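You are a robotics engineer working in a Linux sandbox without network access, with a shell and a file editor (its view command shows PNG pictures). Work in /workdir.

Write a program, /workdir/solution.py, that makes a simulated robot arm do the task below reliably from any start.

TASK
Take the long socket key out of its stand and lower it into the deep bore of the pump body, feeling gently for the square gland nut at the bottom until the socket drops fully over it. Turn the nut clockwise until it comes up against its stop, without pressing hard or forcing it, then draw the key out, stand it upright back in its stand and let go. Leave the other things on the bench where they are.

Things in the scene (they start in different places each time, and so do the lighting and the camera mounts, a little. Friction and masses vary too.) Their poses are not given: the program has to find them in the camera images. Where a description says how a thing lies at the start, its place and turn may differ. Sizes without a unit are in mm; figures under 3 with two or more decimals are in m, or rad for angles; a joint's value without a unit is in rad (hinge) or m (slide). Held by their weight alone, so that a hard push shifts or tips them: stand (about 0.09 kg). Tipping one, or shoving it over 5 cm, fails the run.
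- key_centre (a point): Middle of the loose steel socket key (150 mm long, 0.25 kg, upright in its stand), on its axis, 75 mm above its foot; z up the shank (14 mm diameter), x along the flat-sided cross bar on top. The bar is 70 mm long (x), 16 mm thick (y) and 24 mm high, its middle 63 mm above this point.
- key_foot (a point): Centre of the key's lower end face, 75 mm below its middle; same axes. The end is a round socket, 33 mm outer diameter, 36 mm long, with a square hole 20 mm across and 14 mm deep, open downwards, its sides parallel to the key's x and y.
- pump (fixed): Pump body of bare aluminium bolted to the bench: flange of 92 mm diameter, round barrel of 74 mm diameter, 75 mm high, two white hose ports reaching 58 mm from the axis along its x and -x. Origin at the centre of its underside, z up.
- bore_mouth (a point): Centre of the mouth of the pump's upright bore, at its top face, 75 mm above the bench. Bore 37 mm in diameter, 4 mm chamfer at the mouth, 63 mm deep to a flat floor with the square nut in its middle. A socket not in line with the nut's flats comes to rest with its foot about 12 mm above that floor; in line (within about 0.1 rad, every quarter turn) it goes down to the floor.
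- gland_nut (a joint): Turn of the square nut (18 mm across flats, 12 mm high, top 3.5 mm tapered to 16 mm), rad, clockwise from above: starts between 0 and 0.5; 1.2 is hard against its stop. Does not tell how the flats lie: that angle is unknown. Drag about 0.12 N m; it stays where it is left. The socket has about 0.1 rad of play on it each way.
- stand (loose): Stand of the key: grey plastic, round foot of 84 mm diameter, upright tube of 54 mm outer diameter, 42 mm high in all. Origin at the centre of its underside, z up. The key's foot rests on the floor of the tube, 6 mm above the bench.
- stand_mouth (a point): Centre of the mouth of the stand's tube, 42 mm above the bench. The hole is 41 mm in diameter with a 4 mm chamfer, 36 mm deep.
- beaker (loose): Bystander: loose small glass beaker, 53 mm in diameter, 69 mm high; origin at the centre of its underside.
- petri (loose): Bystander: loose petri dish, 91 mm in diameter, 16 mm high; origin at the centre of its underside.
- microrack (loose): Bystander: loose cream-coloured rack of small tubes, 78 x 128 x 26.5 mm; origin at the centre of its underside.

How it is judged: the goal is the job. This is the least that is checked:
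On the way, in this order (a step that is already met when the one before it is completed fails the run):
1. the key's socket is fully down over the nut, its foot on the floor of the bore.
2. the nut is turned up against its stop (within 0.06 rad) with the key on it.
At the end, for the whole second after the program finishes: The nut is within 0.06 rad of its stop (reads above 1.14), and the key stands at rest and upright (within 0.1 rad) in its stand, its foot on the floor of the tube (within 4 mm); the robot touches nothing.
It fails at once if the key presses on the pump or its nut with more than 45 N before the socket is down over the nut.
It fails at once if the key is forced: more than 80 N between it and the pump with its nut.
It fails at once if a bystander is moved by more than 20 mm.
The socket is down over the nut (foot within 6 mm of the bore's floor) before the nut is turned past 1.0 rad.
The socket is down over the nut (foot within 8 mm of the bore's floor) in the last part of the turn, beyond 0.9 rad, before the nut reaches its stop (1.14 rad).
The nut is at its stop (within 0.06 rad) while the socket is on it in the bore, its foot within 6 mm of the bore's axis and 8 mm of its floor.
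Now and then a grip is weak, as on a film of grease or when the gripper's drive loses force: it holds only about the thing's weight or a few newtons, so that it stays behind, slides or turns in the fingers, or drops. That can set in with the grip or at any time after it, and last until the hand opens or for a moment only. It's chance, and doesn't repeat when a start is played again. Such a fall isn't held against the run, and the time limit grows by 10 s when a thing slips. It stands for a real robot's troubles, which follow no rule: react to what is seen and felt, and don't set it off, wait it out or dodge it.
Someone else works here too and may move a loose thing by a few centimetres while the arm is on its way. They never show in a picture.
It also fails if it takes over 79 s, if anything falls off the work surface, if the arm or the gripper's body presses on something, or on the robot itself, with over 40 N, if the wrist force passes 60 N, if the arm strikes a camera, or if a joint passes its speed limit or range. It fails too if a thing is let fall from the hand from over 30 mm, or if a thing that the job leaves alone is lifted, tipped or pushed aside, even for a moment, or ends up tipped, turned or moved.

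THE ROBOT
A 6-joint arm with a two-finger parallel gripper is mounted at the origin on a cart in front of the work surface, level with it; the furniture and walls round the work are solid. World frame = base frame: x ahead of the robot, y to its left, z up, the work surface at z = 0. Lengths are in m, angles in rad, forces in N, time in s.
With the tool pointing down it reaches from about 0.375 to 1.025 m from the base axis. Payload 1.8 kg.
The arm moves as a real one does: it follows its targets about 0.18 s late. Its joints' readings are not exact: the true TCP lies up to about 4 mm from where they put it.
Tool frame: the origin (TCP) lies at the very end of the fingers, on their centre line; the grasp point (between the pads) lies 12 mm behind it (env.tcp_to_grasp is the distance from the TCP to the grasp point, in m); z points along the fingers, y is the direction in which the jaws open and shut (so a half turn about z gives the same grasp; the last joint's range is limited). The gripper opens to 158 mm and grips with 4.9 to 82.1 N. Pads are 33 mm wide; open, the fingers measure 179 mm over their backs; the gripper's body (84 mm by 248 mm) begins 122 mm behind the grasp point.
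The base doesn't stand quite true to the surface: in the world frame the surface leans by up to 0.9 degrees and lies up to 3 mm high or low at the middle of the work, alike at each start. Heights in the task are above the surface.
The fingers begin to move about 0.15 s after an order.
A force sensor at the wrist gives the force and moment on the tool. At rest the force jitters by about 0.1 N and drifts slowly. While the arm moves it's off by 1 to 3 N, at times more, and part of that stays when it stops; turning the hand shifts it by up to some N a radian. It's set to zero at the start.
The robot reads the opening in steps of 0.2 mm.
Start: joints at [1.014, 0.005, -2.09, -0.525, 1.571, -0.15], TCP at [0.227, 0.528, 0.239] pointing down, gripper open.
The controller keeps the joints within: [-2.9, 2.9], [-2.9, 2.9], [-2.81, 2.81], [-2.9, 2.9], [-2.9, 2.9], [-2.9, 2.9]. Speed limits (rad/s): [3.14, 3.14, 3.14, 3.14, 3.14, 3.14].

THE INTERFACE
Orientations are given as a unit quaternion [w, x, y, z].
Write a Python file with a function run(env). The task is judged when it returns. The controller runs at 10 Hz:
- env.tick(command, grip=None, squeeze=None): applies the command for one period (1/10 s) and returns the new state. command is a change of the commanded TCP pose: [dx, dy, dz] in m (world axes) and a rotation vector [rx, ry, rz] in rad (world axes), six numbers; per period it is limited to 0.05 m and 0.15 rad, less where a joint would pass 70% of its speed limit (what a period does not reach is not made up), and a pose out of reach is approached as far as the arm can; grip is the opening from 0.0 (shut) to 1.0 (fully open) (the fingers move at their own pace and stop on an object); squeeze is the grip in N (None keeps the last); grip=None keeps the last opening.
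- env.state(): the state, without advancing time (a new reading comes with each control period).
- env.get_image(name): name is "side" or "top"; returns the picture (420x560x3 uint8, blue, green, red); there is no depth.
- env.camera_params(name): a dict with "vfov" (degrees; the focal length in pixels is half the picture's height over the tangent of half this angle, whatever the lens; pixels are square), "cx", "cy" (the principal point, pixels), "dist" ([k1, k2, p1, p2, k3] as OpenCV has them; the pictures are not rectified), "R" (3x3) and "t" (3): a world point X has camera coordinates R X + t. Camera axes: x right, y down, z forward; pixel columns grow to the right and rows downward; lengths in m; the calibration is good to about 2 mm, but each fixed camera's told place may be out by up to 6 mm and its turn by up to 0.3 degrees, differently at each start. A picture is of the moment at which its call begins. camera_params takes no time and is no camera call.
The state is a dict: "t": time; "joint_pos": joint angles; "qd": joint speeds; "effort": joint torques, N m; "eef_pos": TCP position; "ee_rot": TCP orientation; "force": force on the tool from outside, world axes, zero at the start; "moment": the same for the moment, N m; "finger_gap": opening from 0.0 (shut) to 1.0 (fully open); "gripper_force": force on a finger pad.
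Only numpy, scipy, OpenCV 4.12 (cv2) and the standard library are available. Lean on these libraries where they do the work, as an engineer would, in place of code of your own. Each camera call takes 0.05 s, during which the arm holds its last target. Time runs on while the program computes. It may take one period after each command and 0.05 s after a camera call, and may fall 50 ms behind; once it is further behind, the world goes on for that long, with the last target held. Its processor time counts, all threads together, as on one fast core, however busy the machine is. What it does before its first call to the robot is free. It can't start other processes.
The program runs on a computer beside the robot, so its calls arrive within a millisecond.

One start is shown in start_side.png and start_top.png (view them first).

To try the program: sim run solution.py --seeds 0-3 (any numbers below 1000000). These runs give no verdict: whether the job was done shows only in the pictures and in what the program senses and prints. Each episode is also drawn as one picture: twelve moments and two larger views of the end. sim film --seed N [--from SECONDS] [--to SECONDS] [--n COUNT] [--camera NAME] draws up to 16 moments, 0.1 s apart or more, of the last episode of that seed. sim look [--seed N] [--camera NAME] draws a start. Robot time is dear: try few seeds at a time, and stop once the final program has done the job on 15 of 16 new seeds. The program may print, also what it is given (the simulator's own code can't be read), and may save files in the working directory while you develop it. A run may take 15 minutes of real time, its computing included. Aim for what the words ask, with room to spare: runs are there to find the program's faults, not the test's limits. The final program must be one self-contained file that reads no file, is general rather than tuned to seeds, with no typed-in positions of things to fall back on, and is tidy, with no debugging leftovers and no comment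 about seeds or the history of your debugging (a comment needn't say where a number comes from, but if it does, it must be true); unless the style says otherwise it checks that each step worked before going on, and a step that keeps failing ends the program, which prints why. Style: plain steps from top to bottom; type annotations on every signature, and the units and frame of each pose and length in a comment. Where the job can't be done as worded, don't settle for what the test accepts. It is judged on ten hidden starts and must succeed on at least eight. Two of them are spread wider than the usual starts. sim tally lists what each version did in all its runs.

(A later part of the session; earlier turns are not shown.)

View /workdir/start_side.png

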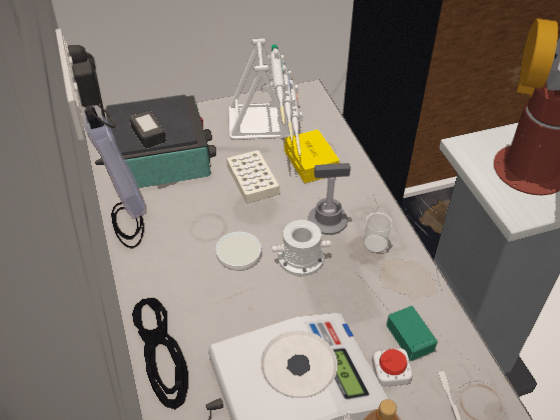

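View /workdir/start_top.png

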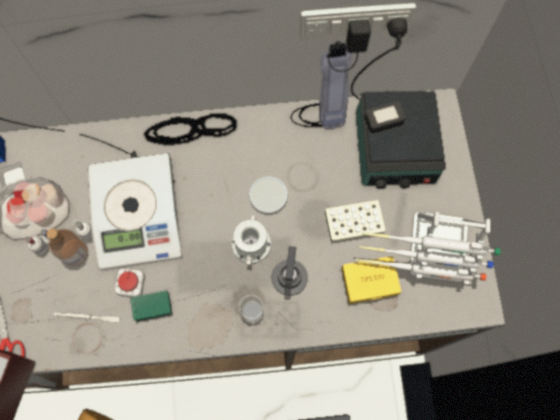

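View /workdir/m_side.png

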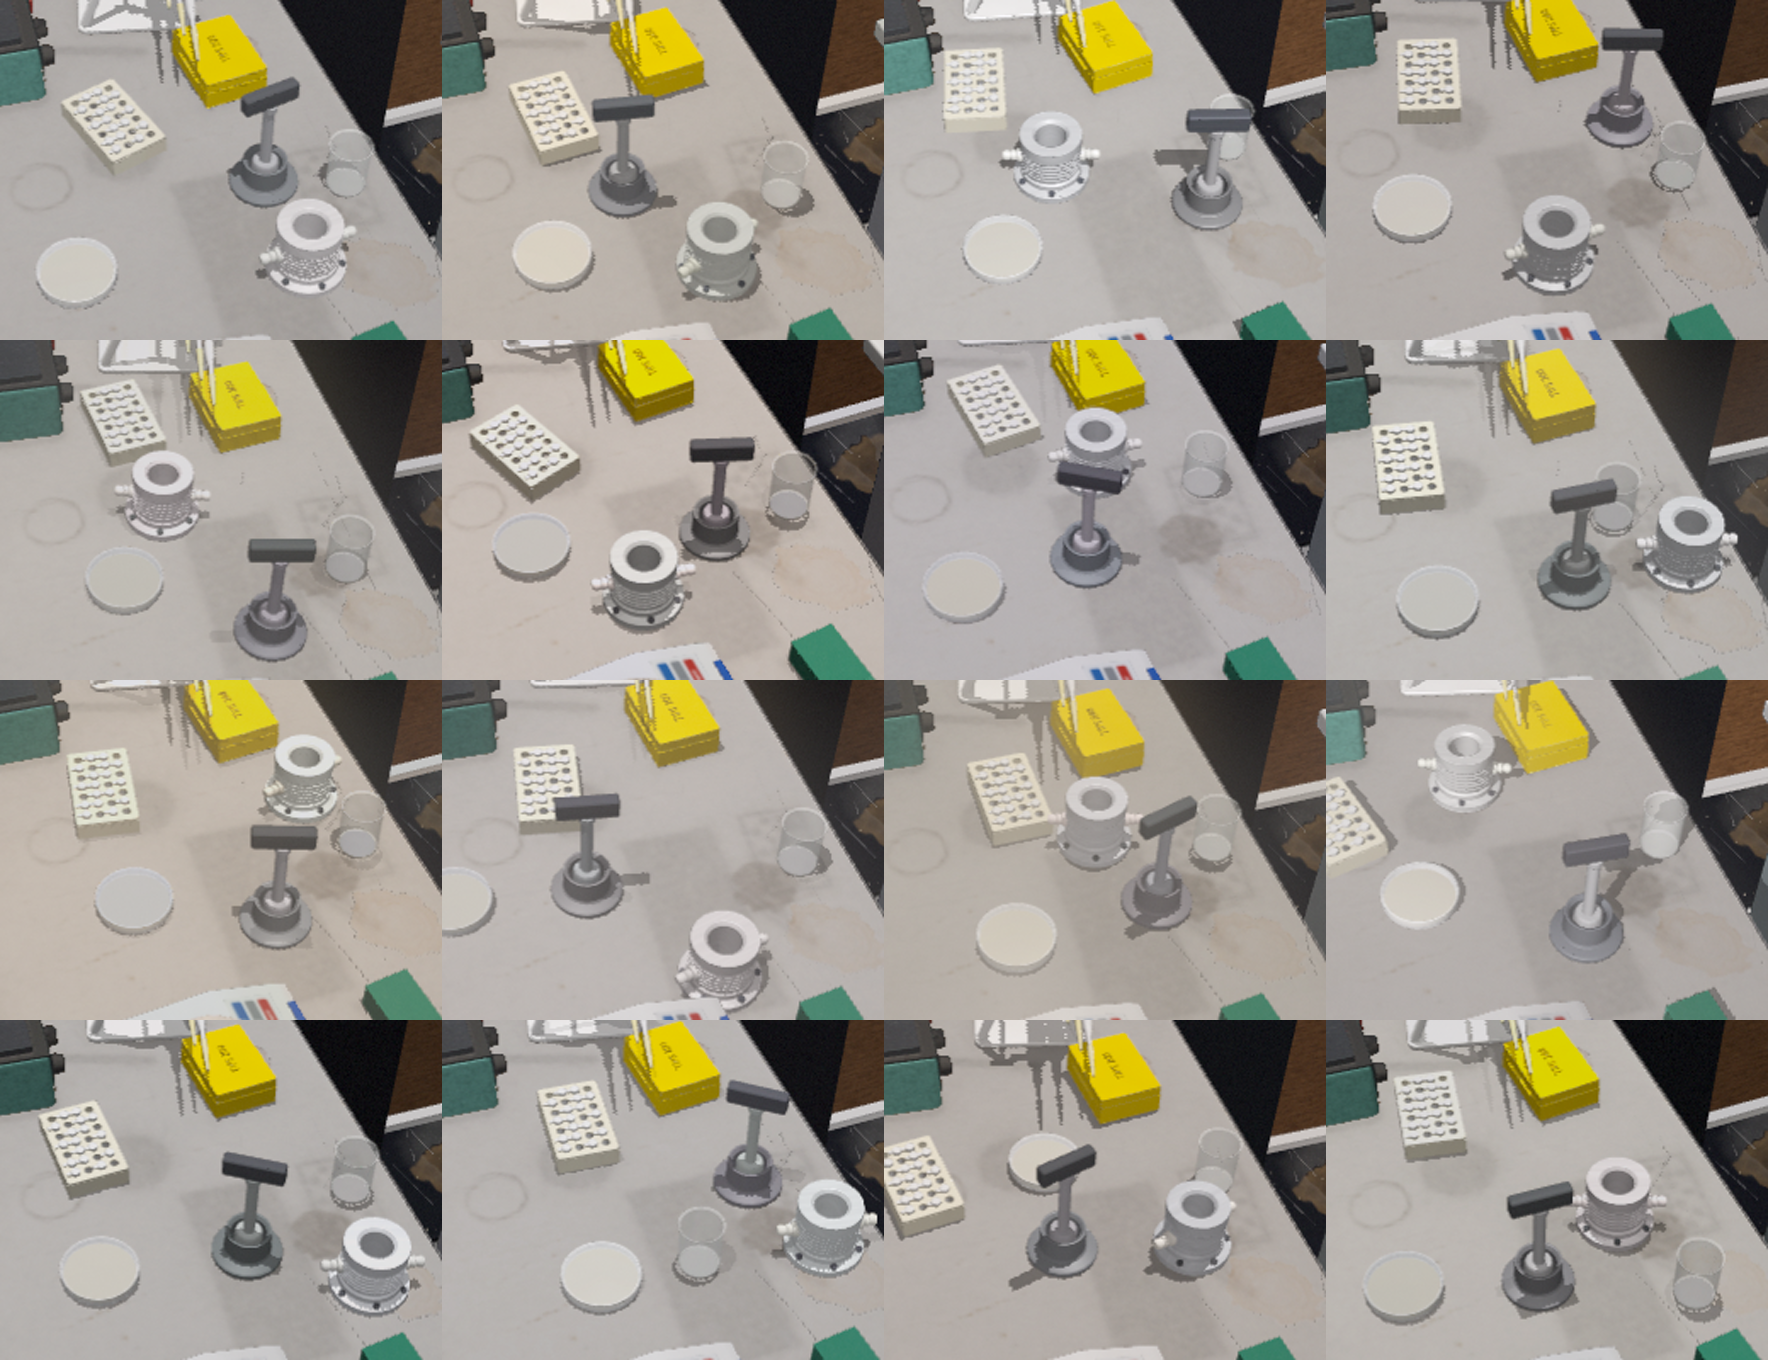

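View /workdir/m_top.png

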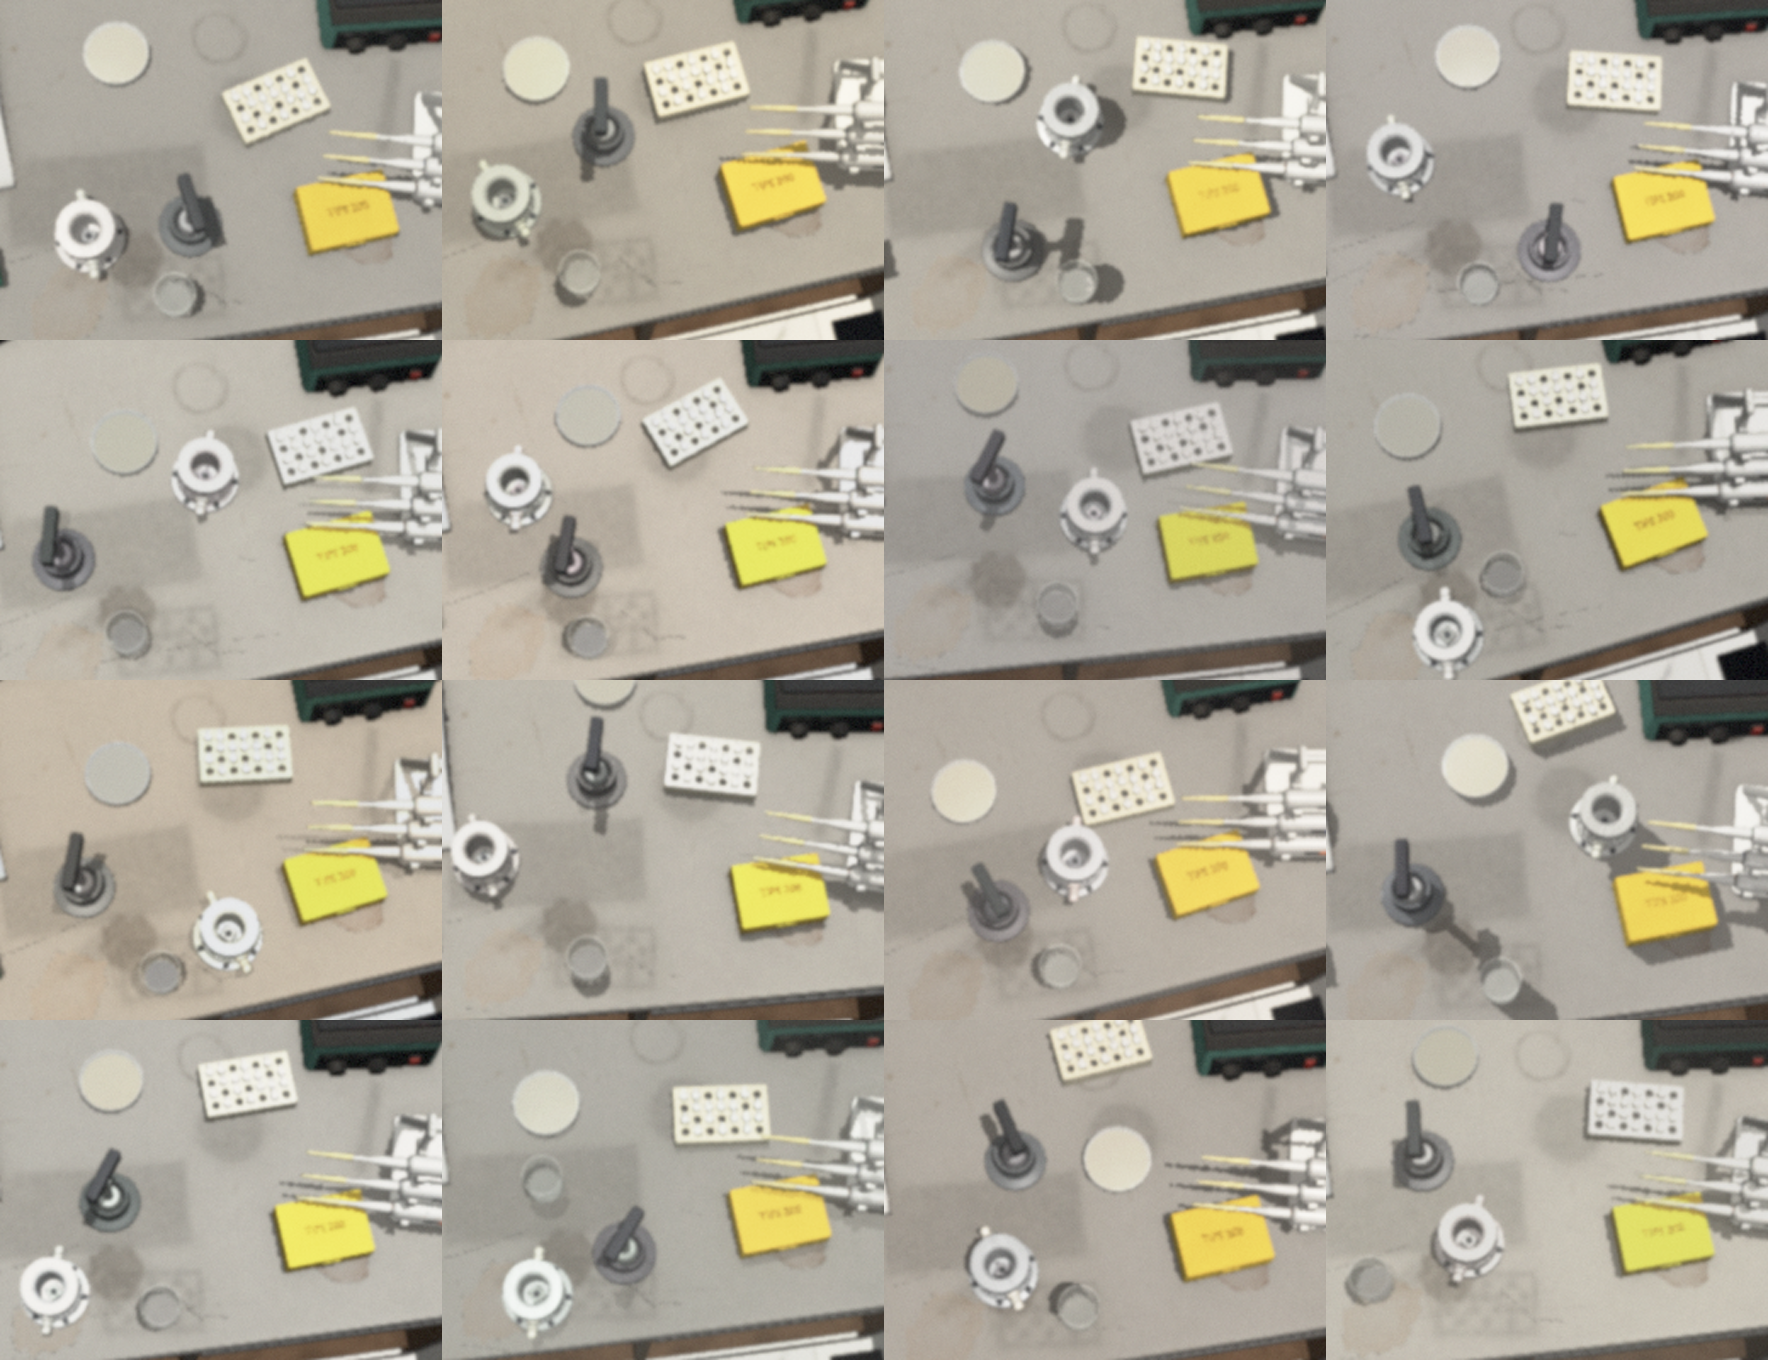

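```bash
cd /workdir; python3 - <<'E'
import pickle,cv2,numpy as np
T=[]
for s,n,(x,y) in ((5,'side',(285,180)),(2,'side',(330,185)),(1,'side',(295,225)),(5,'top',(185,215)),(2,'top',(200,245)),(1,'top',(170,225))):
    d=pickle.load(open('data/start%02d.pkl'%s,'rb')); im=np.mean(d[n],0).astype(np.uint8)
    T.append(cv2.resize(im[y:y+100,x:x+100],None,fx=6,fy=6,interpolation=cv2.INTER_NEAREST))
cv2.imwrite('z.png',np.vstack([np.hstack(T[:3]),np.hstack(T[3:])]))
E
```

View /workdir/z.png

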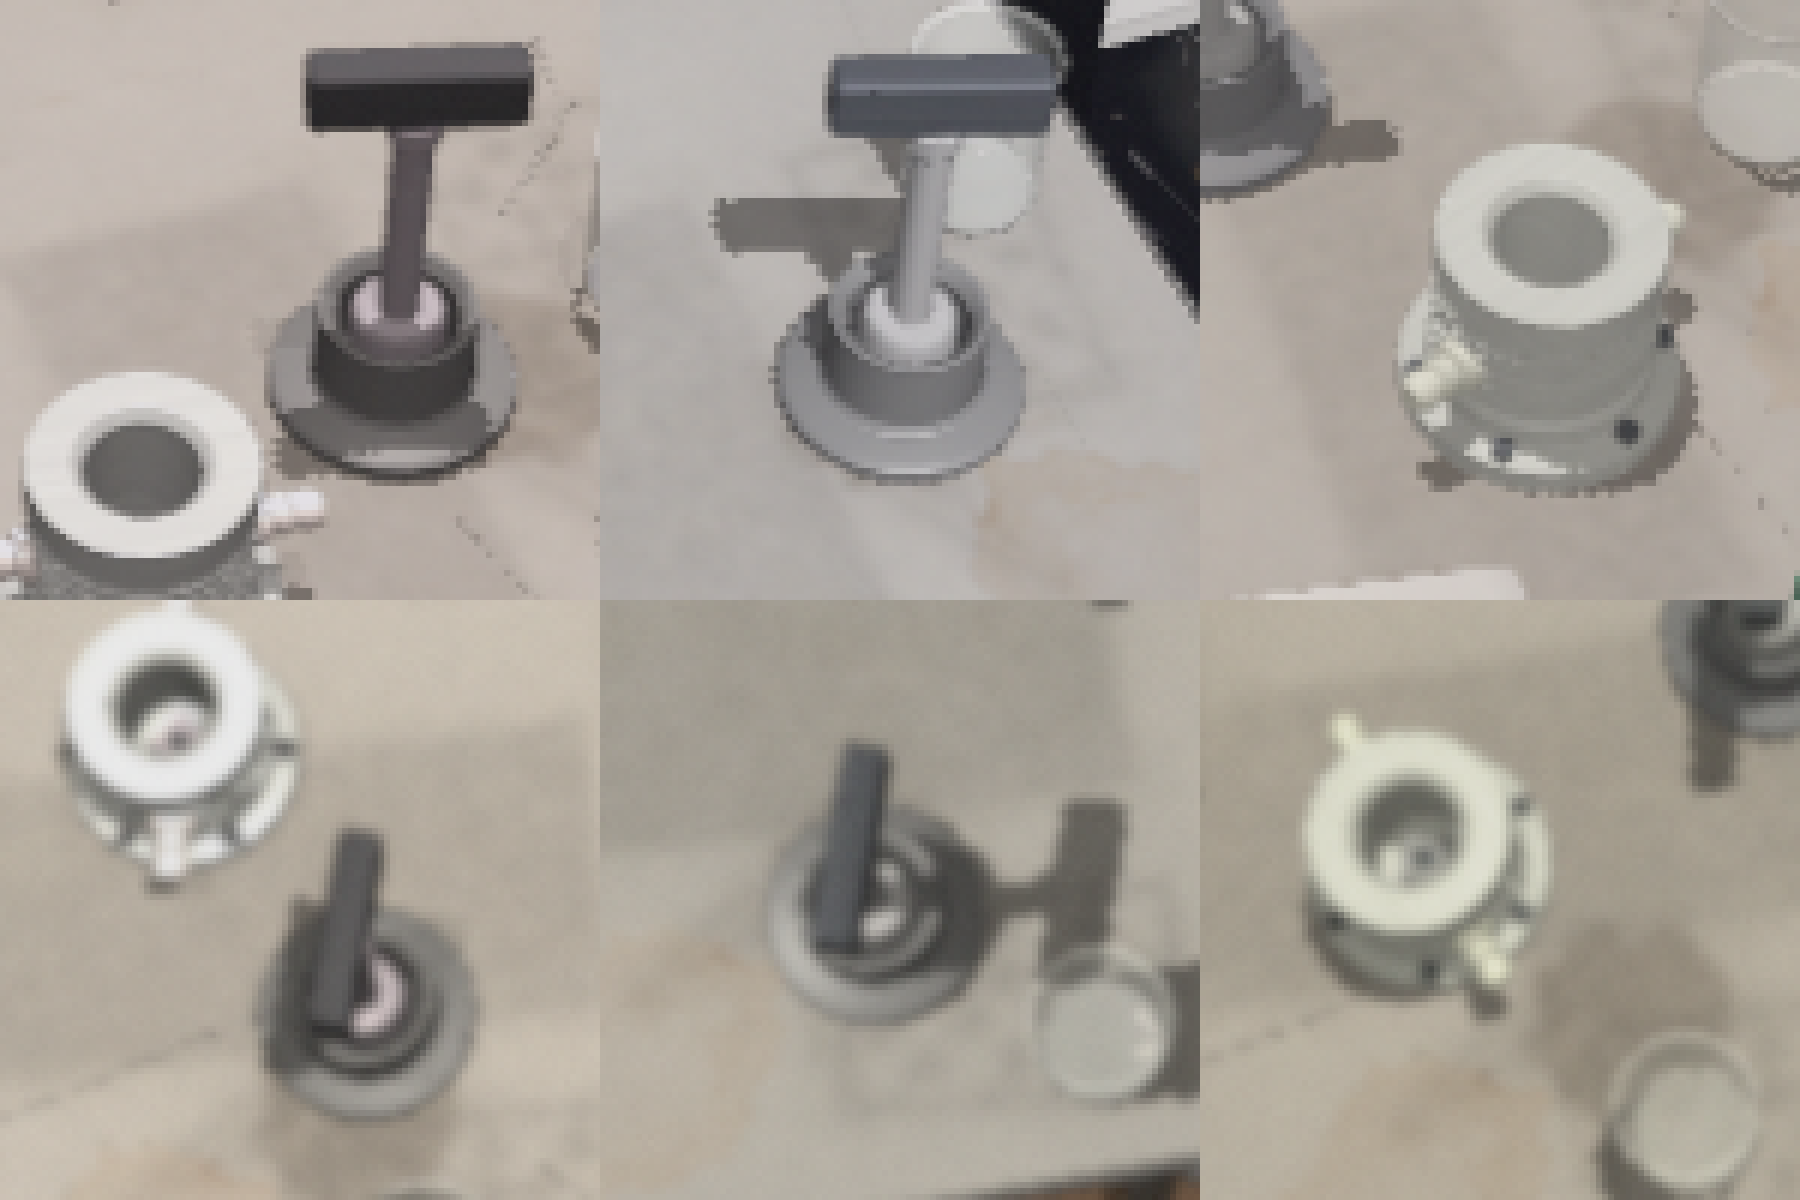

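```bash
cd /workdir; cat > vis.py <<'E'
import numpy as np, cv2
from scipy.spatial.transform import Rotation as Rot
from scipy.optimize import least_squares
class Cam:
    def __init__(s,p):
        s.R=np.array(p['R']); s.t=np.array(p['t']); s.f=210/np.tan(np.radians(p['vfov'])/2); s.c=np.array([p['cx'],p['cy']]); s.d=p['dist']; s.C=-s.R.T@s.t
    def proj(s,X):
        Y=X@s.R.T+s.t; u=Y[...,:2]/Y[...,2:]; r=(u*u).sum(-1,keepdims=True)
        return u*(1+s.d[0]*r)*s.f+s.c
def gray(ims): return np.log(np.mean(ims,axis=(0,3)).astype(np.float32)+20)
STEP=.002
XS=np.arange(.3,1.0,STEP); YS=np.arange(-.45,.45,STEP)
def ringmap(cam,g,r,z,pol):
    X=np.stack(np.meshgrid(XS,YS,[z]),-1)[:,:,0]
    uv=cam.proj(X).astype(np.float32)
    v=cv2.GaussianBlur(cv2.remap(g,uv[...,0],uv[...,1],cv2.INTER_LINEAR,borderMode=cv2.BORDER_REPLICATE),(0,0),.8)
    gx,gy=cv2.Sobel(v,-1,1,0)/8,cv2.Sobel(v,-1,0,1)/8
    m=np.hypot(gx,gy)+.02; gx/=m; gy/=m
    n=int(r/STEP)+3; a,b=np.meshgrid(np.arange(-n,n+1),np.arange(-n,n+1)); q=np.hypot(a,b)+1e-9
    w=np.exp(-.5*((q-r/STEP)/.7)**2); w/=w.sum(); a=a/q;b=b/q
    if pol: return pol*(cv2.filter2D(gx,-1,w*a)+cv2.filter2D(gy,-1,w*b))
    return cv2.filter2D(gx*gx-gy*gy,-1,w*(a*a-b*b))+cv2.filter2D(2*gx*gy,-1,w*2*a*b)
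PUMP=[(.037,.075,-1),(.020,.073,1),(.046,.004,0)]
STAND=[(.042,.003,1),(.027,.042,0),(.0165,.040,-1)]
if __name__=='__main__':
    import pickle,glob,time
    for f in sorted(glob.glob('data/start*.pkl')):
        d=pickle.load(open(f,'rb')); out=f[-6:-4]
        t=time.time()
        for M in (PUMP,STAND):
            ms=[sum(ringmap(Cam(d[n+'_p']),gray(d[n]),*r) for r in M) for n in ('side','top')]
            tot=sum(cv2.dilate(m,np.ones((9,9))) for m in ms)
            j,i=np.unravel_index(tot.argmax(),tot.shape); best=tot.max()
            for m in ms:
                w=m[j-4:j+5,i-4:i+5]; b,a=np.unravel_index(w.argmax(),w.shape); out+=' (%.3f %.3f %.2f)'%(XS[i-4+a],YS[j-4+b],w.max())
            tot[max(j-20,0):j+20,max(i-20,0):i+20]=0; out+=' %.2f/%.2f |'%(best,tot.max())
        print(out,round(time.time()-t,2))
E
python3 vis.py
```

```text
00 (0.492 0.166 1.60) (0.500 0.162 1.77) 3.37/1.86 | (0.492 0.036 1.75) (0.496 0.028 1.39) 3.14/2.34 | 1.2
01 (0.530 0.166 1.69) (0.528 0.176 1.75) 3.44/1.85 | (0.594 0.026 1.51) (0.590 0.032 1.55) 3.06/2.35 | 1.03
02 (0.624 0.012 1.44) (0.618 0.000 1.76) 3.19/1.84 | (0.466 0.118 1.41) (0.458 0.108 1.04) 2.45/2.26 | 0.89
03 (0.584 0.160 1.65) (0.584 0.158 1.74) 3.39/1.85 | (0.910 0.144 1.21) (0.902 0.138 1.20) 2.41/2.24 | 0.9
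04 (0.620 -0.028 1.74) (0.610 -0.030 1.72) 3.46/1.87 | (0.548 0.176 1.53) (0.542 0.178 1.24) 2.78/2.25 | 1.02
05 (0.612 0.150 1.70) (0.612 0.152 1.74) 3.44/1.89 | (0.500 0.098 1.44) (0.498 0.098 1.35) 2.79/2.29 | 0.95
06 (0.534 -0.022 1.75) (0.532 -0.032 1.71) 3.46/1.87 | (0.590 0.106 1.55) (0.588 0.100 1.10) 2.65/2.24 | 0.96
07 (0.412 0.120 1.80) (0.414 0.120 1.78) 3.58/1.88 | (0.542 0.112 1.38) (0.536 0.108 1.08) 2.46/2.34 | 0.92
08 (0.434 -0.034 1.68) (0.438 -0.026 1.65) 3.33/1.85 | (0.540 0.142 1.33) (0.544 0.150 0.96) 2.29/2.21 | 0.99
09 (0.560 0.220 1.58) (0.564 0.214 1.79) 3.37/1.86 | (0.666 0.064 1.39) (0.668 0.056 1.18) 2.57/2.17 | 1.14
10 (0.538 0.000 1.63) (0.536 -0.006 1.69) 3.32/1.78 | (0.910 0.158 1.01) (0.900 0.142 1.18) 2.20/2.11 | 1.12
11 (0.608 -0.114 1.36) (0.592 -0.114 1.77) 3.13/1.81 | (0.542 0.148 1.29) (0.526 0.150 1.21) 2.50/2.13 | 1.15
12 (0.440 0.186 1.77) (0.442 0.194 1.62) 3.39/1.86 | (0.556 0.104 1.65) (0.556 0.108 1.40) 3.05/2.31 | 1.17
13 (0.406 0.144 1.77) (0.418 0.152 1.79) 3.57/1.86 | (0.452 0.030 1.55) (0.458 0.032 1.36) 2.91/2.20 | 1.2
14 (0.482 0.110 1.73) (0.476 0.118 1.83) 3.55/1.82 | (0.632 0.076 1.27) (0.624 0.084 1.11) 2.37/2.32 | 0.99
15 (0.492 0.078 1.71) (0.494 0.078 1.72) 3.43/1.88 | (0.610 0.132 1.67) (0.612 0.130 1.51) 3.18/2.23 | 0.97
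```

```bash
cd /workdir; cat > probe2.py <<'E'
import numpy as np, cv2, pickle
from scipy.spatial.transform import Rotation as Rot
def run(env):
    log=[];snaps=[]
    st=env.state()
    def R(st): return Rot.from_quat(np.roll(st['ee_rot'],-1))
    cp=st['eef_pos'].copy(); cr=R(st)
    def tick(d,**k):
        s=env.tick(d,**k); s['cp']=cp.copy(); log.append(s); return s
    def move(p,yaw,T,grip=None,sq=None):
        nonlocal cp,cr
        r=Rot.from_euler('xz',[np.pi,yaw]); dp=np.array(p)-cp; dr=(r*cr.inv()).as_rotvec(); n=int(T*10)
        u=np.linspace(0,1,n+1); u=u*u*(3-2*u)
        for a in np.diff(u):
            cp=cp+dp*a; tick(np.r_[dp*a,dr*a],grip=grip,squeeze=sq)
        cr=r
        for _ in range(7): tick(np.zeros(6))
    def snap():
        snaps.append({'st':env.state(),'side':[env.get_image('side')],'top':[env.get_image('top')]})
    snap()
    move([.45,.25,.25],0.,2.5,grip=.4); snap()
    move([.494,.032,.2],0.,2.); snap()
    move([.494,.032,.2],1.2,1.5); snap()
    move([.494,.032,.2],.15,1.5)
    move([.494,.032,.128],.15,1.); snap()
    move([.494,.032,.128],.15,.8,grip=0,sq=50); snap()
    move([.494,.032,.225],.15,1.5); snap()
    move([.496,.164,.225],.15,1.5); snap()
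    move([.496,.164,.225],1.2,1.5); snap()
    pickle.dump({'log':log,'snaps':snaps,'side_p':env.camera_params('side'),'top_p':env.camera_params('top')},open('data/p2.pkl','wb'))
E
sim run probe2.py --seeds 0; python3 - <<'E'
import pickle,cv2,numpy as np
np.set_printoptions(precision=4,suppress=True,linewidth=200)
d=pickle.load(open('data/p2.pkl','rb'))
for s in d['log'][::2]: print('%.1f'%s['t'],s['cp'],((s['eef_pos']-s['cp'])*1e3).round(1),s['force'].round(2),s['moment'].round(3),'%.1f %.1f'%(s['finger_gap']*158,s['gripper_force']))
for n,(x0,y0) in (('side',(220,40)),('top',(100,130))):
    T=[cv2.resize(s[n][0][y0:y0+270,x0:x0+270],None,fx=2,fy=2,interpolation=cv2.INTER_CUBIC) for s in d['snaps'][1:]]
    cv2.imwrite('m_%s.png'%n,np.vstack([np.hstack(T[:4]),np.hstack(T[4:])]))
E
```

View /workdir/m_side.png

View /workdir/m_top.png

```text
seed 0: ran (22.3 s)
  peaks (forces smoothed over 0.04 s; joint_speed as a share of its limit): {'wrist_N': 3.79, 'joint_speed': 0.38}
seed 0 drawn, picture: /workdir/pics/film_18_0.png
1 run
0.2 [0.2244 0.5213 0.232 ] [-1.   1.2 -0.2] [-0.24 -0.04 -0.28] [-0.017 -0.013 -0.003] 158.0 0.0
0.4 [0.2323 0.5117 0.2327] [-7.4 10.2  1.5] [-1.07  0.09 -0.15] [-0.004  0.066  0.009] 125.5 0.0
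0.6 [0.2469 0.4942 0.2338] [-9.4 21.6  6.7] [-0.63  0.39  0.43] [ 0.014  0.014 -0.005] 69.5 0.0
0.8 [0.2667 0.4704 0.2354] [-13.2  26.6   5.7] [-0.65  0.36 -0.76] [-0.023  0.023 -0.005] 63.2 0.0
1.0 [0.2903 0.442  0.2373] [-15.3  31.5   6.3] [ 0.02  0.22 -0.94] [-0.033  0.031  0.01 ] 63.2 0.0
1.2 [0.3163 0.4107 0.2393] [-17.2  34.2   6.4] [ 0.79  0.71 -0.77] [-0.041  0.034 -0.011] 63.2 0.0
1.4 [0.3435 0.3781 0.2415] [-18.1  35.4   6.5] [ 0.2   1.05 -0.73] [-0.042  0.024  0.001] 63.2 0.0
1.6 [0.3702 0.3459 0.2436] [-17.9  35.    6.6] [ 0.42  0.56 -0.09] [-0.054  0.019 -0.013] 63.2 0.0
1.8 [0.3952 0.3159 0.2456] [-16.4  33.1   6.8] [-0.11 -0.06 -0.6 ] [-0.078  0.016 -0.005] 63.2 0.0
2.0 [0.4171 0.2896 0.2474] [-14.1  29.5   6.6] [ 0.66 -0.71  0.02] [-0.07   0.004  0.002] 63.2 0.0
2.2 [0.4344 0.2687 0.2488] [-12.6  23.5   4.7] [-0.33 -1.   -0.34] [-0.093  0.021 -0.013] 63.2 0.0
2.4 [0.4459 0.255  0.2497] [-6.5 18.   7.8] [ 0.98 -0.89 -0.21] [-0.092 -0.029 -0.019] 63.2 0.0
2.6 [0.45 0.25 0.25] [-0.5 10.4  6.6] [ 0.66 -1.37 -0.47] [-0.107 -0.018 -0.007] 63.2 0.0
2.8 [0.45 0.25 0.25] [3.1 6.4 6.5] [ 0.82 -0.78 -0.57] [-0.071  0.009 -0.009] 63.2 0.0
3.0 [0.45 0.25 0.25] [3.4 6.  6.5] [ 0.55 -0.89 -0.33] [-0.062  0.02  -0.006] 63.2 0.0
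3.2 [0.45 0.25 0.25] [3.5 5.9 6.6] [ 0.59 -0.76 -0.37] [-0.053  0.012 -0.004] 63.2 0.0
3.5 [0.4503 0.2484 0.2496] [3.3 7.4 6.9] [ 0.57 -0.44 -0.36] [-0.036  0.027  0.003] 63.2 0.0
3.7 [0.4527 0.2368 0.247 ] [ 2.7 15.9  9.6] [ 0.27 -0.38 -0.26] [-0.015  0.037 -0.008] 63.2 0.0
3.9 [0.4569 0.2159 0.2422] [-0.8 22.9  8.3] [ 0.27 -0.73 -1.77] [-0.033  0.061 -0.001] 63.2 0.0
4.1 [0.4624 0.1886 0.2359] [-0.9 28.8 11.5] [ 0.69 -0.84 -0.12] [-0.039  0.013 -0.01 ] 63.2 0.0
4.3 [0.4687 0.1573 0.2287] [-1.5 32.1 12.7] [ 0.81 -0.76  0.01] [-0.043  0.01   0.001] 63.2 0.0
4.5 [0.4753 0.1247 0.2213] [-1.7 33.1 13.1] [ 0.65 -0.6  -0.72] [-0.067  0.012 -0.013] 63.2 0.0
4.7 [0.4816 0.0934 0.2141] [-1.4 32.  14.3] [ 0.34 -1.37 -0.13] [-0.054  0.017 -0.005] 63.2 0.0
4.9 [0.4871 0.0661 0.2078] [-0.4 28.6 15.5] [ 0.91 -1.4  -0.04] [-0.086  0.02  -0.006] 63.2 0.0
5.1 [0.4913 0.0452 0.203 ] [ 0.4 23.6 12.6] [-0.17 -0.78 -1.07] [-0.089  0.02  -0.014] 63.2 0.0
5.3 [0.4937 0.0336 0.2004] [ 1.7 16.1  9.4] [ 1.16 -1.16 -0.77] [-0.092 -0.006 -0.005] 63.2 0.0
5.5 [0.494 0.032 0.2  ] [3.2 7.9 7.1] [ 0.39 -1.2  -0.53] [-0.099  0.005 -0.01 ] 63.2 0.0
5.7 [0.494 0.032 0.2  ] [3.7 6.1 6.7] [ 0.44 -0.69 -0.34] [-0.066  0.004 -0.007] 63.2 0.0
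5.9 [0.494 0.032 0.2  ] [3.7 6.  6.7] [ 0.62 -0.69 -0.31] [-0.058  0.01  -0.01 ] 63.2 0.0
6.1 [0.494 0.032 0.2  ] [3.7 5.9 6.6] [ 0.61 -0.46 -0.29] [-0.049  0.017 -0.005] 63.2 0.0
6.4 [0.494 0.032 0.2  ] [3.7 5.8 6.6] [ 0.54 -0.66 -0.43] [-0.059  0.008 -0.017] 63.2 0.0
6.6 [0.494 0.032 0.2  ] [3.6 5.7 6.5] [ 0.31 -0.84 -0.34] [-0.057  0.028 -0.016] 63.2 0.0
6.8 [0.494 0.032 0.2  ] [3.8 5.7 6.5] [ 0.23 -0.63 -0.45] [-0.05   0.024 -0.013] 63.2 0.0
7.0 [0.494 0.032 0.2  ] [3.9 5.7 6.5] [ 0.35 -0.21 -0.09] [-0.05   0.024 -0.004] 63.2 0.0
7.2 [0.494 0.032 0.2  ] [4.1 5.6 6.5] [ 0.02 -0.03 -0.18] [-0.054  0.027 -0.009] 63.2 0.0
7.4 [0.494 0.032 0.2  ] [4.2 5.6 6.5] [-0.07  0.1   0.4 ] [-0.048  0.034  0.003] 63.2 0.0
7.6 [0.494 0.032 0.2  ] [3.3 5.7 5.3] [ 0.08  0.14 -0.74] [-0.052  0.034  0.013] 63.2 0.0
7.8 [0.494 0.032 0.2  ] [2.7 5.8 4.7] [ 0.21  0.25 -0.17] [-0.056  0.011  0.   ] 63.2 0.0
8.0 [0.494 0.032 0.2  ] [3.3 5.8 5.8] [-0.22 -0.1  -0.09] [-0.055  0.012  0.005] 63.2 0.0
8.2 [0.494 0.032 0.2  ] [3.6 5.8 6.3] [-0.04 -0.02 -0.28] [-0.058  0.03   0.001] 63.2 0.0
8.4 [0.494 0.032 0.2  ] [3.7 5.8 6.5] [-0.13 -0.18 -0.2 ] [-0.053  0.036 -0.004] 63.2 0.0
8.7 [0.494 0.032 0.2  ] [3.7 5.8 6.6] [-0.14 -0.23 -0.19] [-0.048  0.039 -0.004] 63.2 0.0
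8.9 [0.494 0.032 0.2  ] [3.7 5.8 6.5] [-0.12 -0.44 -0.54] [-0.073  0.025  0.008] 63.2 0.0
9.1 [0.494 0.032 0.2  ] [3.7 5.8 6.6] [-0.28 -0.24 -0.42] [-0.067  0.025 -0.003] 63.2 0.0
9.3 [0.494 0.032 0.2  ] [3.7 5.8 6.6] [ 0.12 -0.41 -0.69] [-0.054  0.013  0.003] 63.2 0.0
9.5 [0.494 0.032 0.2  ] [4.  4.9 6.8] [-0.06 -0.15 -0.32] [-0.061  0.01  -0.009] 63.2 0.0
9.7 [0.494 0.032 0.2  ] [4.5 4.  7.2] [ 0.6  -0.32 -0.51] [-0.074  0.007 -0.011] 63.2 0.0
9.9 [0.494 0.032 0.2  ] [4.8 3.2 7.5] [-0.01 -0.2  -0.47] [-0.066  0.011 -0.016] 63.2 0.0
10.1 [0.494 0.032 0.2  ] [5.  2.8 7.6] [ 0.8  -0.35 -0.18] [-0.054 -0.002 -0.013] 63.2 0.0
10.3 [0.494 0.032 0.2  ] [3.9 4.  6.2] [ 0.62 -0.96 -0.28] [-0.079  0.009 -0.01 ] 63.2 0.0
10.5 [0.494 0.032 0.2  ] [3.6 5.4 5.8] [ 0.67 -0.52 -0.13] [-0.052  0.009 -0.006] 63.2 0.0
10.7 [0.494 0.032 0.2  ] [3.5 5.9 5.7] [ 0.75 -0.63 -0.18] [-0.061  0.    -0.001] 63.2 0.0
10.9 [0.494  0.032  0.1925] [ 3.9  5.9 13.2] [ 0.86 -0.67 -0.09] [-0.066 -0.008 -0.002] 63.2 0.0
11.1 [0.494  0.032  0.1747] [ 4.9  5.7 24.3] [ 0.61 -1.67  0.15] [-0.1    0.018 -0.006] 63.2 0.0
11.3 [0.494  0.032  0.1533] [ 3.8  6.  25.3] [ 0.1  -1.    0.18] [-0.049  0.022 -0.003] 63.2 0.0
11.5 [0.494  0.032  0.1355] [ 3.7  5.9 22.4] [ 0.55 -0.82 -1.47] [-0.055  0.014 -0.014] 63.2 0.0
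11.7 [0.494 0.032 0.128] [ 3.5  6.  13.4] [ 0.47 -0.92 -0.46] [-0.051  0.002 -0.018] 63.2 0.0
11.9 [0.494 0.032 0.128] [3.7 5.9 7.4] [ 0.88 -0.79 -0.55] [-0.064  0.001 -0.003] 63.2 0.0
12.1 [0.494 0.032 0.128] [4.  5.9 7.1] [ 0.63 -0.71 -0.38] [-0.065  0.015 -0.003] 63.2 0.0
12.3 [0.494 0.032 0.128] [3.8 5.9 6.8] [ 0.49 -0.43 -0.4 ] [-0.054  0.012 -0.012] 63.2 0.0
12.6 [0.494 0.032 0.128] [3.7 5.8 6.6] [ 0.84 -0.53 -0.18] [-0.051 -0.    -0.007] 63.2 0.0
12.8 [0.494 0.032 0.128] [3.7 5.5 6.6] [ 0.49 -1.63 -0.07] [-0.253 -0.008 -0.01 ] 30.7 0.0
13.0 [0.494 0.032 0.128] [3.7 5.8 6.7] [ 0.6  -0.78  0.33] [-0.037  0.064 -0.016] 15.9 49.7
13.2 [0.494 0.032 0.128] [3.7 5.7 6.7] [ 0.64 -0.78  0.43] [-0.032  0.06  -0.007] 15.9 49.7
13.4 [0.494 0.032 0.128] [3.7 5.7 6.7] [ 0.39 -0.8   0.3 ] [-0.045  0.054 -0.011] 15.9 49.7
13.6 [0.494 0.032 0.128] [3.7 5.7 6.7] [ 0.36 -0.84  0.33] [-0.042  0.066 -0.008] 15.9 49.7
13.8 [0.494 0.032 0.128] [3.7 5.7 6.7] [ 0.36 -0.86  0.32] [-0.055  0.049 -0.011] 15.9 49.7
14.0 [0.494 0.032 0.128] [3.7 5.7 6.7] [ 0.51 -0.75  0.3 ] [-0.039  0.05  -0.01 ] 15.9 49.7
14.3 [0.494  0.032  0.1327] [3.7 5.7 1.9] [ 0.49 -0.73  0.33] [-0.055  0.053 -0.002] 15.9 49.7
14.5 [0.494 0.032 0.145] [-1.   6.4 -9.3] [-0.13  0.39 -3.71] [ 0.025  0.097 -0.007] 15.9 49.7
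14.7 [0.494  0.032  0.1621] [ 2.9  5.8 -9.3] [ 0.85 -0.71 -2.44] [-0.074 -0.032 -0.001] 15.9 49.7
14.9 [0.494  0.032  0.1813] [  3.3   5.7 -10.3] [ 0.14 -1.03 -2.77] [-0.069 -0.009 -0.005] 15.9 49.7
15.1 [0.494  0.032  0.1999] [ 3.3  5.8 -9.8] [ 0.29  0.15 -1.91] [-0.027  0.023 -0.01 ] 15.9 49.7
15.3 [0.494  0.032  0.2149] [ 3.4  5.8 -6.8] [ 0.28 -0.76 -2.46] [-0.063  0.016 -0.011] 15.9 49.7
15.5 [0.494  0.032  0.2238] [ 3.6  5.7 -1.4] [ 0.67 -0.88 -1.8 ] [-0.034  0.01  -0.005] 15.9 49.7
15.7 [0.494 0.032 0.225] [3.7 5.8 4.9] [ 0.74 -0.41 -1.91] [-0.027 -0.006 -0.002] 15.9 49.7
15.9 [0.494 0.032 0.225] [3.3 5.8 6. ] [ 0.58 -0.49 -2.53] [-0.034  0.008 -0.001] 15.9 49.7
16.1 [0.494 0.032 0.225] [3.5 5.9 6.3] [ 0.77 -0.41 -2.3 ] [-0.035  0.007 -0.007] 15.9 49.7
16.3 [0.494 0.032 0.225] [3.6 5.9 6.5] [ 0.56 -0.53 -2.45] [-0.029  0.017 -0.015] 15.9 49.7
16.6 [0.4941 0.0384 0.225 ] [ 3.6 -0.5  6.6] [ 0.44 -0.56 -2.34] [-0.038  0.014 -0.004] 15.9 49.7
16.8 [0.4944 0.0552 0.225 ] [  3.6 -10.    7.6] [ 0.85 -1.19 -2.3 ] [-0.139  0.01  -0.011] 15.9 49.7
17.0 [0.4947 0.0785 0.225 ] [  3.5 -14.6   8.4] [ 0.56 -1.34 -2.04] [-0.119  0.004 -0.006] 15.9 49.7
17.2 [0.4951 0.1046 0.225 ] [  2.4 -16.3   6.4] [ 0.87 -1.29 -2.56] [-0.06   0.007 -0.008] 15.9 49.7
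17.4 [0.4955 0.1298 0.225 ] [  2.5 -15.5   6. ] [ 0.11 -0.61 -2.56] [-0.044  0.008 -0.015] 15.9 49.7
17.6 [0.4958 0.1503 0.225 ] [  3.1 -11.9   6.3] [ 0.5  -0.12 -3.17] [-0.023  0.014 -0.005] 15.9 49.7
17.8 [0.496  0.1623 0.225 ] [ 3.4 -5.   6.4] [ 0.81 -0.37 -1.81] [-0.005  0.008 -0.008] 15.9 49.7
18.0 [0.496 0.164 0.225] [3.5 3.5 6.4] [ 0.39 -0.01 -2.17] [-0.007  0.007 -0.008] 15.9 49.7
18.2 [0.496 0.164 0.225] [3.6 5.4 6.5] [ 0.55 -0.7  -2.41] [-0.04   0.011 -0.003] 15.9 49.7
18.4 [0.496 0.164 0.225] [3.7 5.5 6.6] [ 0.68 -0.78 -2.3 ] [-0.051  0.013  0.002] 15.9 49.7
18.6 [0.496 0.164 0.225] [3.7 5.6 6.6] [ 0.47 -0.77 -2.13] [-0.05   0.001 -0.001] 15.9 49.7
18.9 [0.496 0.164 0.225] [3.7 5.7 6.6] [ 0.79 -0.78 -2.36] [-0.07  -0.008 -0.005] 15.9 49.7
19.1 [0.496 0.164 0.225] [3.7 5.7 6.6] [ 0.49 -0.68 -2.14] [-0.035 -0.002 -0.019] 15.9 49.7
19.3 [0.496 0.164 0.225] [3.7 5.8 6.6] [-0.23 -0.68 -2.24] [-0.049  0.018 -0.002] 15.9 49.7
19.5 [0.496 0.164 0.225] [3.6 6.8 6.6] [ 0.46 -0.28 -2.28] [-0.046  0.015 -0.001] 15.9 49.7
19.7 [0.496 0.164 0.225] [3.4 7.7 6.6] [ 0.3  -0.57 -2.71] [-0.039  0.031 -0.003] 15.9 49.7
19.9 [0.496 0.164 0.225] [4.  8.6 7.5] [-0.64 -0.57 -2.04] [-0.023  0.028  0.008] 15.9 49.7
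20.1 [0.496 0.164 0.225] [4.5 9.2 8.1] [ 0.19 -0.77 -2.39] [-0.046  0.056 -0.003] 15.9 49.7
20.3 [0.496 0.164 0.225] [4.8 9.6 8.5] [-0.12  0.05 -2.15] [-0.049  0.05   0.005] 15.9 49.7
20.5 [0.496 0.164 0.225] [3.9 7.7 7. ] [-0.11 -0.17 -2.69] [-0.043  0.058  0.003] 15.9 49.7
20.7 [0.496 0.164 0.225] [3.9 6.1 6.7] [ 0.13  0.06 -2.57] [-0.033  0.035  0.003] 15.9 49.7
20.9 [0.496 0.164 0.225] [3.8 5.6 6.5] [-0.03  0.03 -2.34] [-0.037  0.035 -0.   ] 15.9 49.7
```

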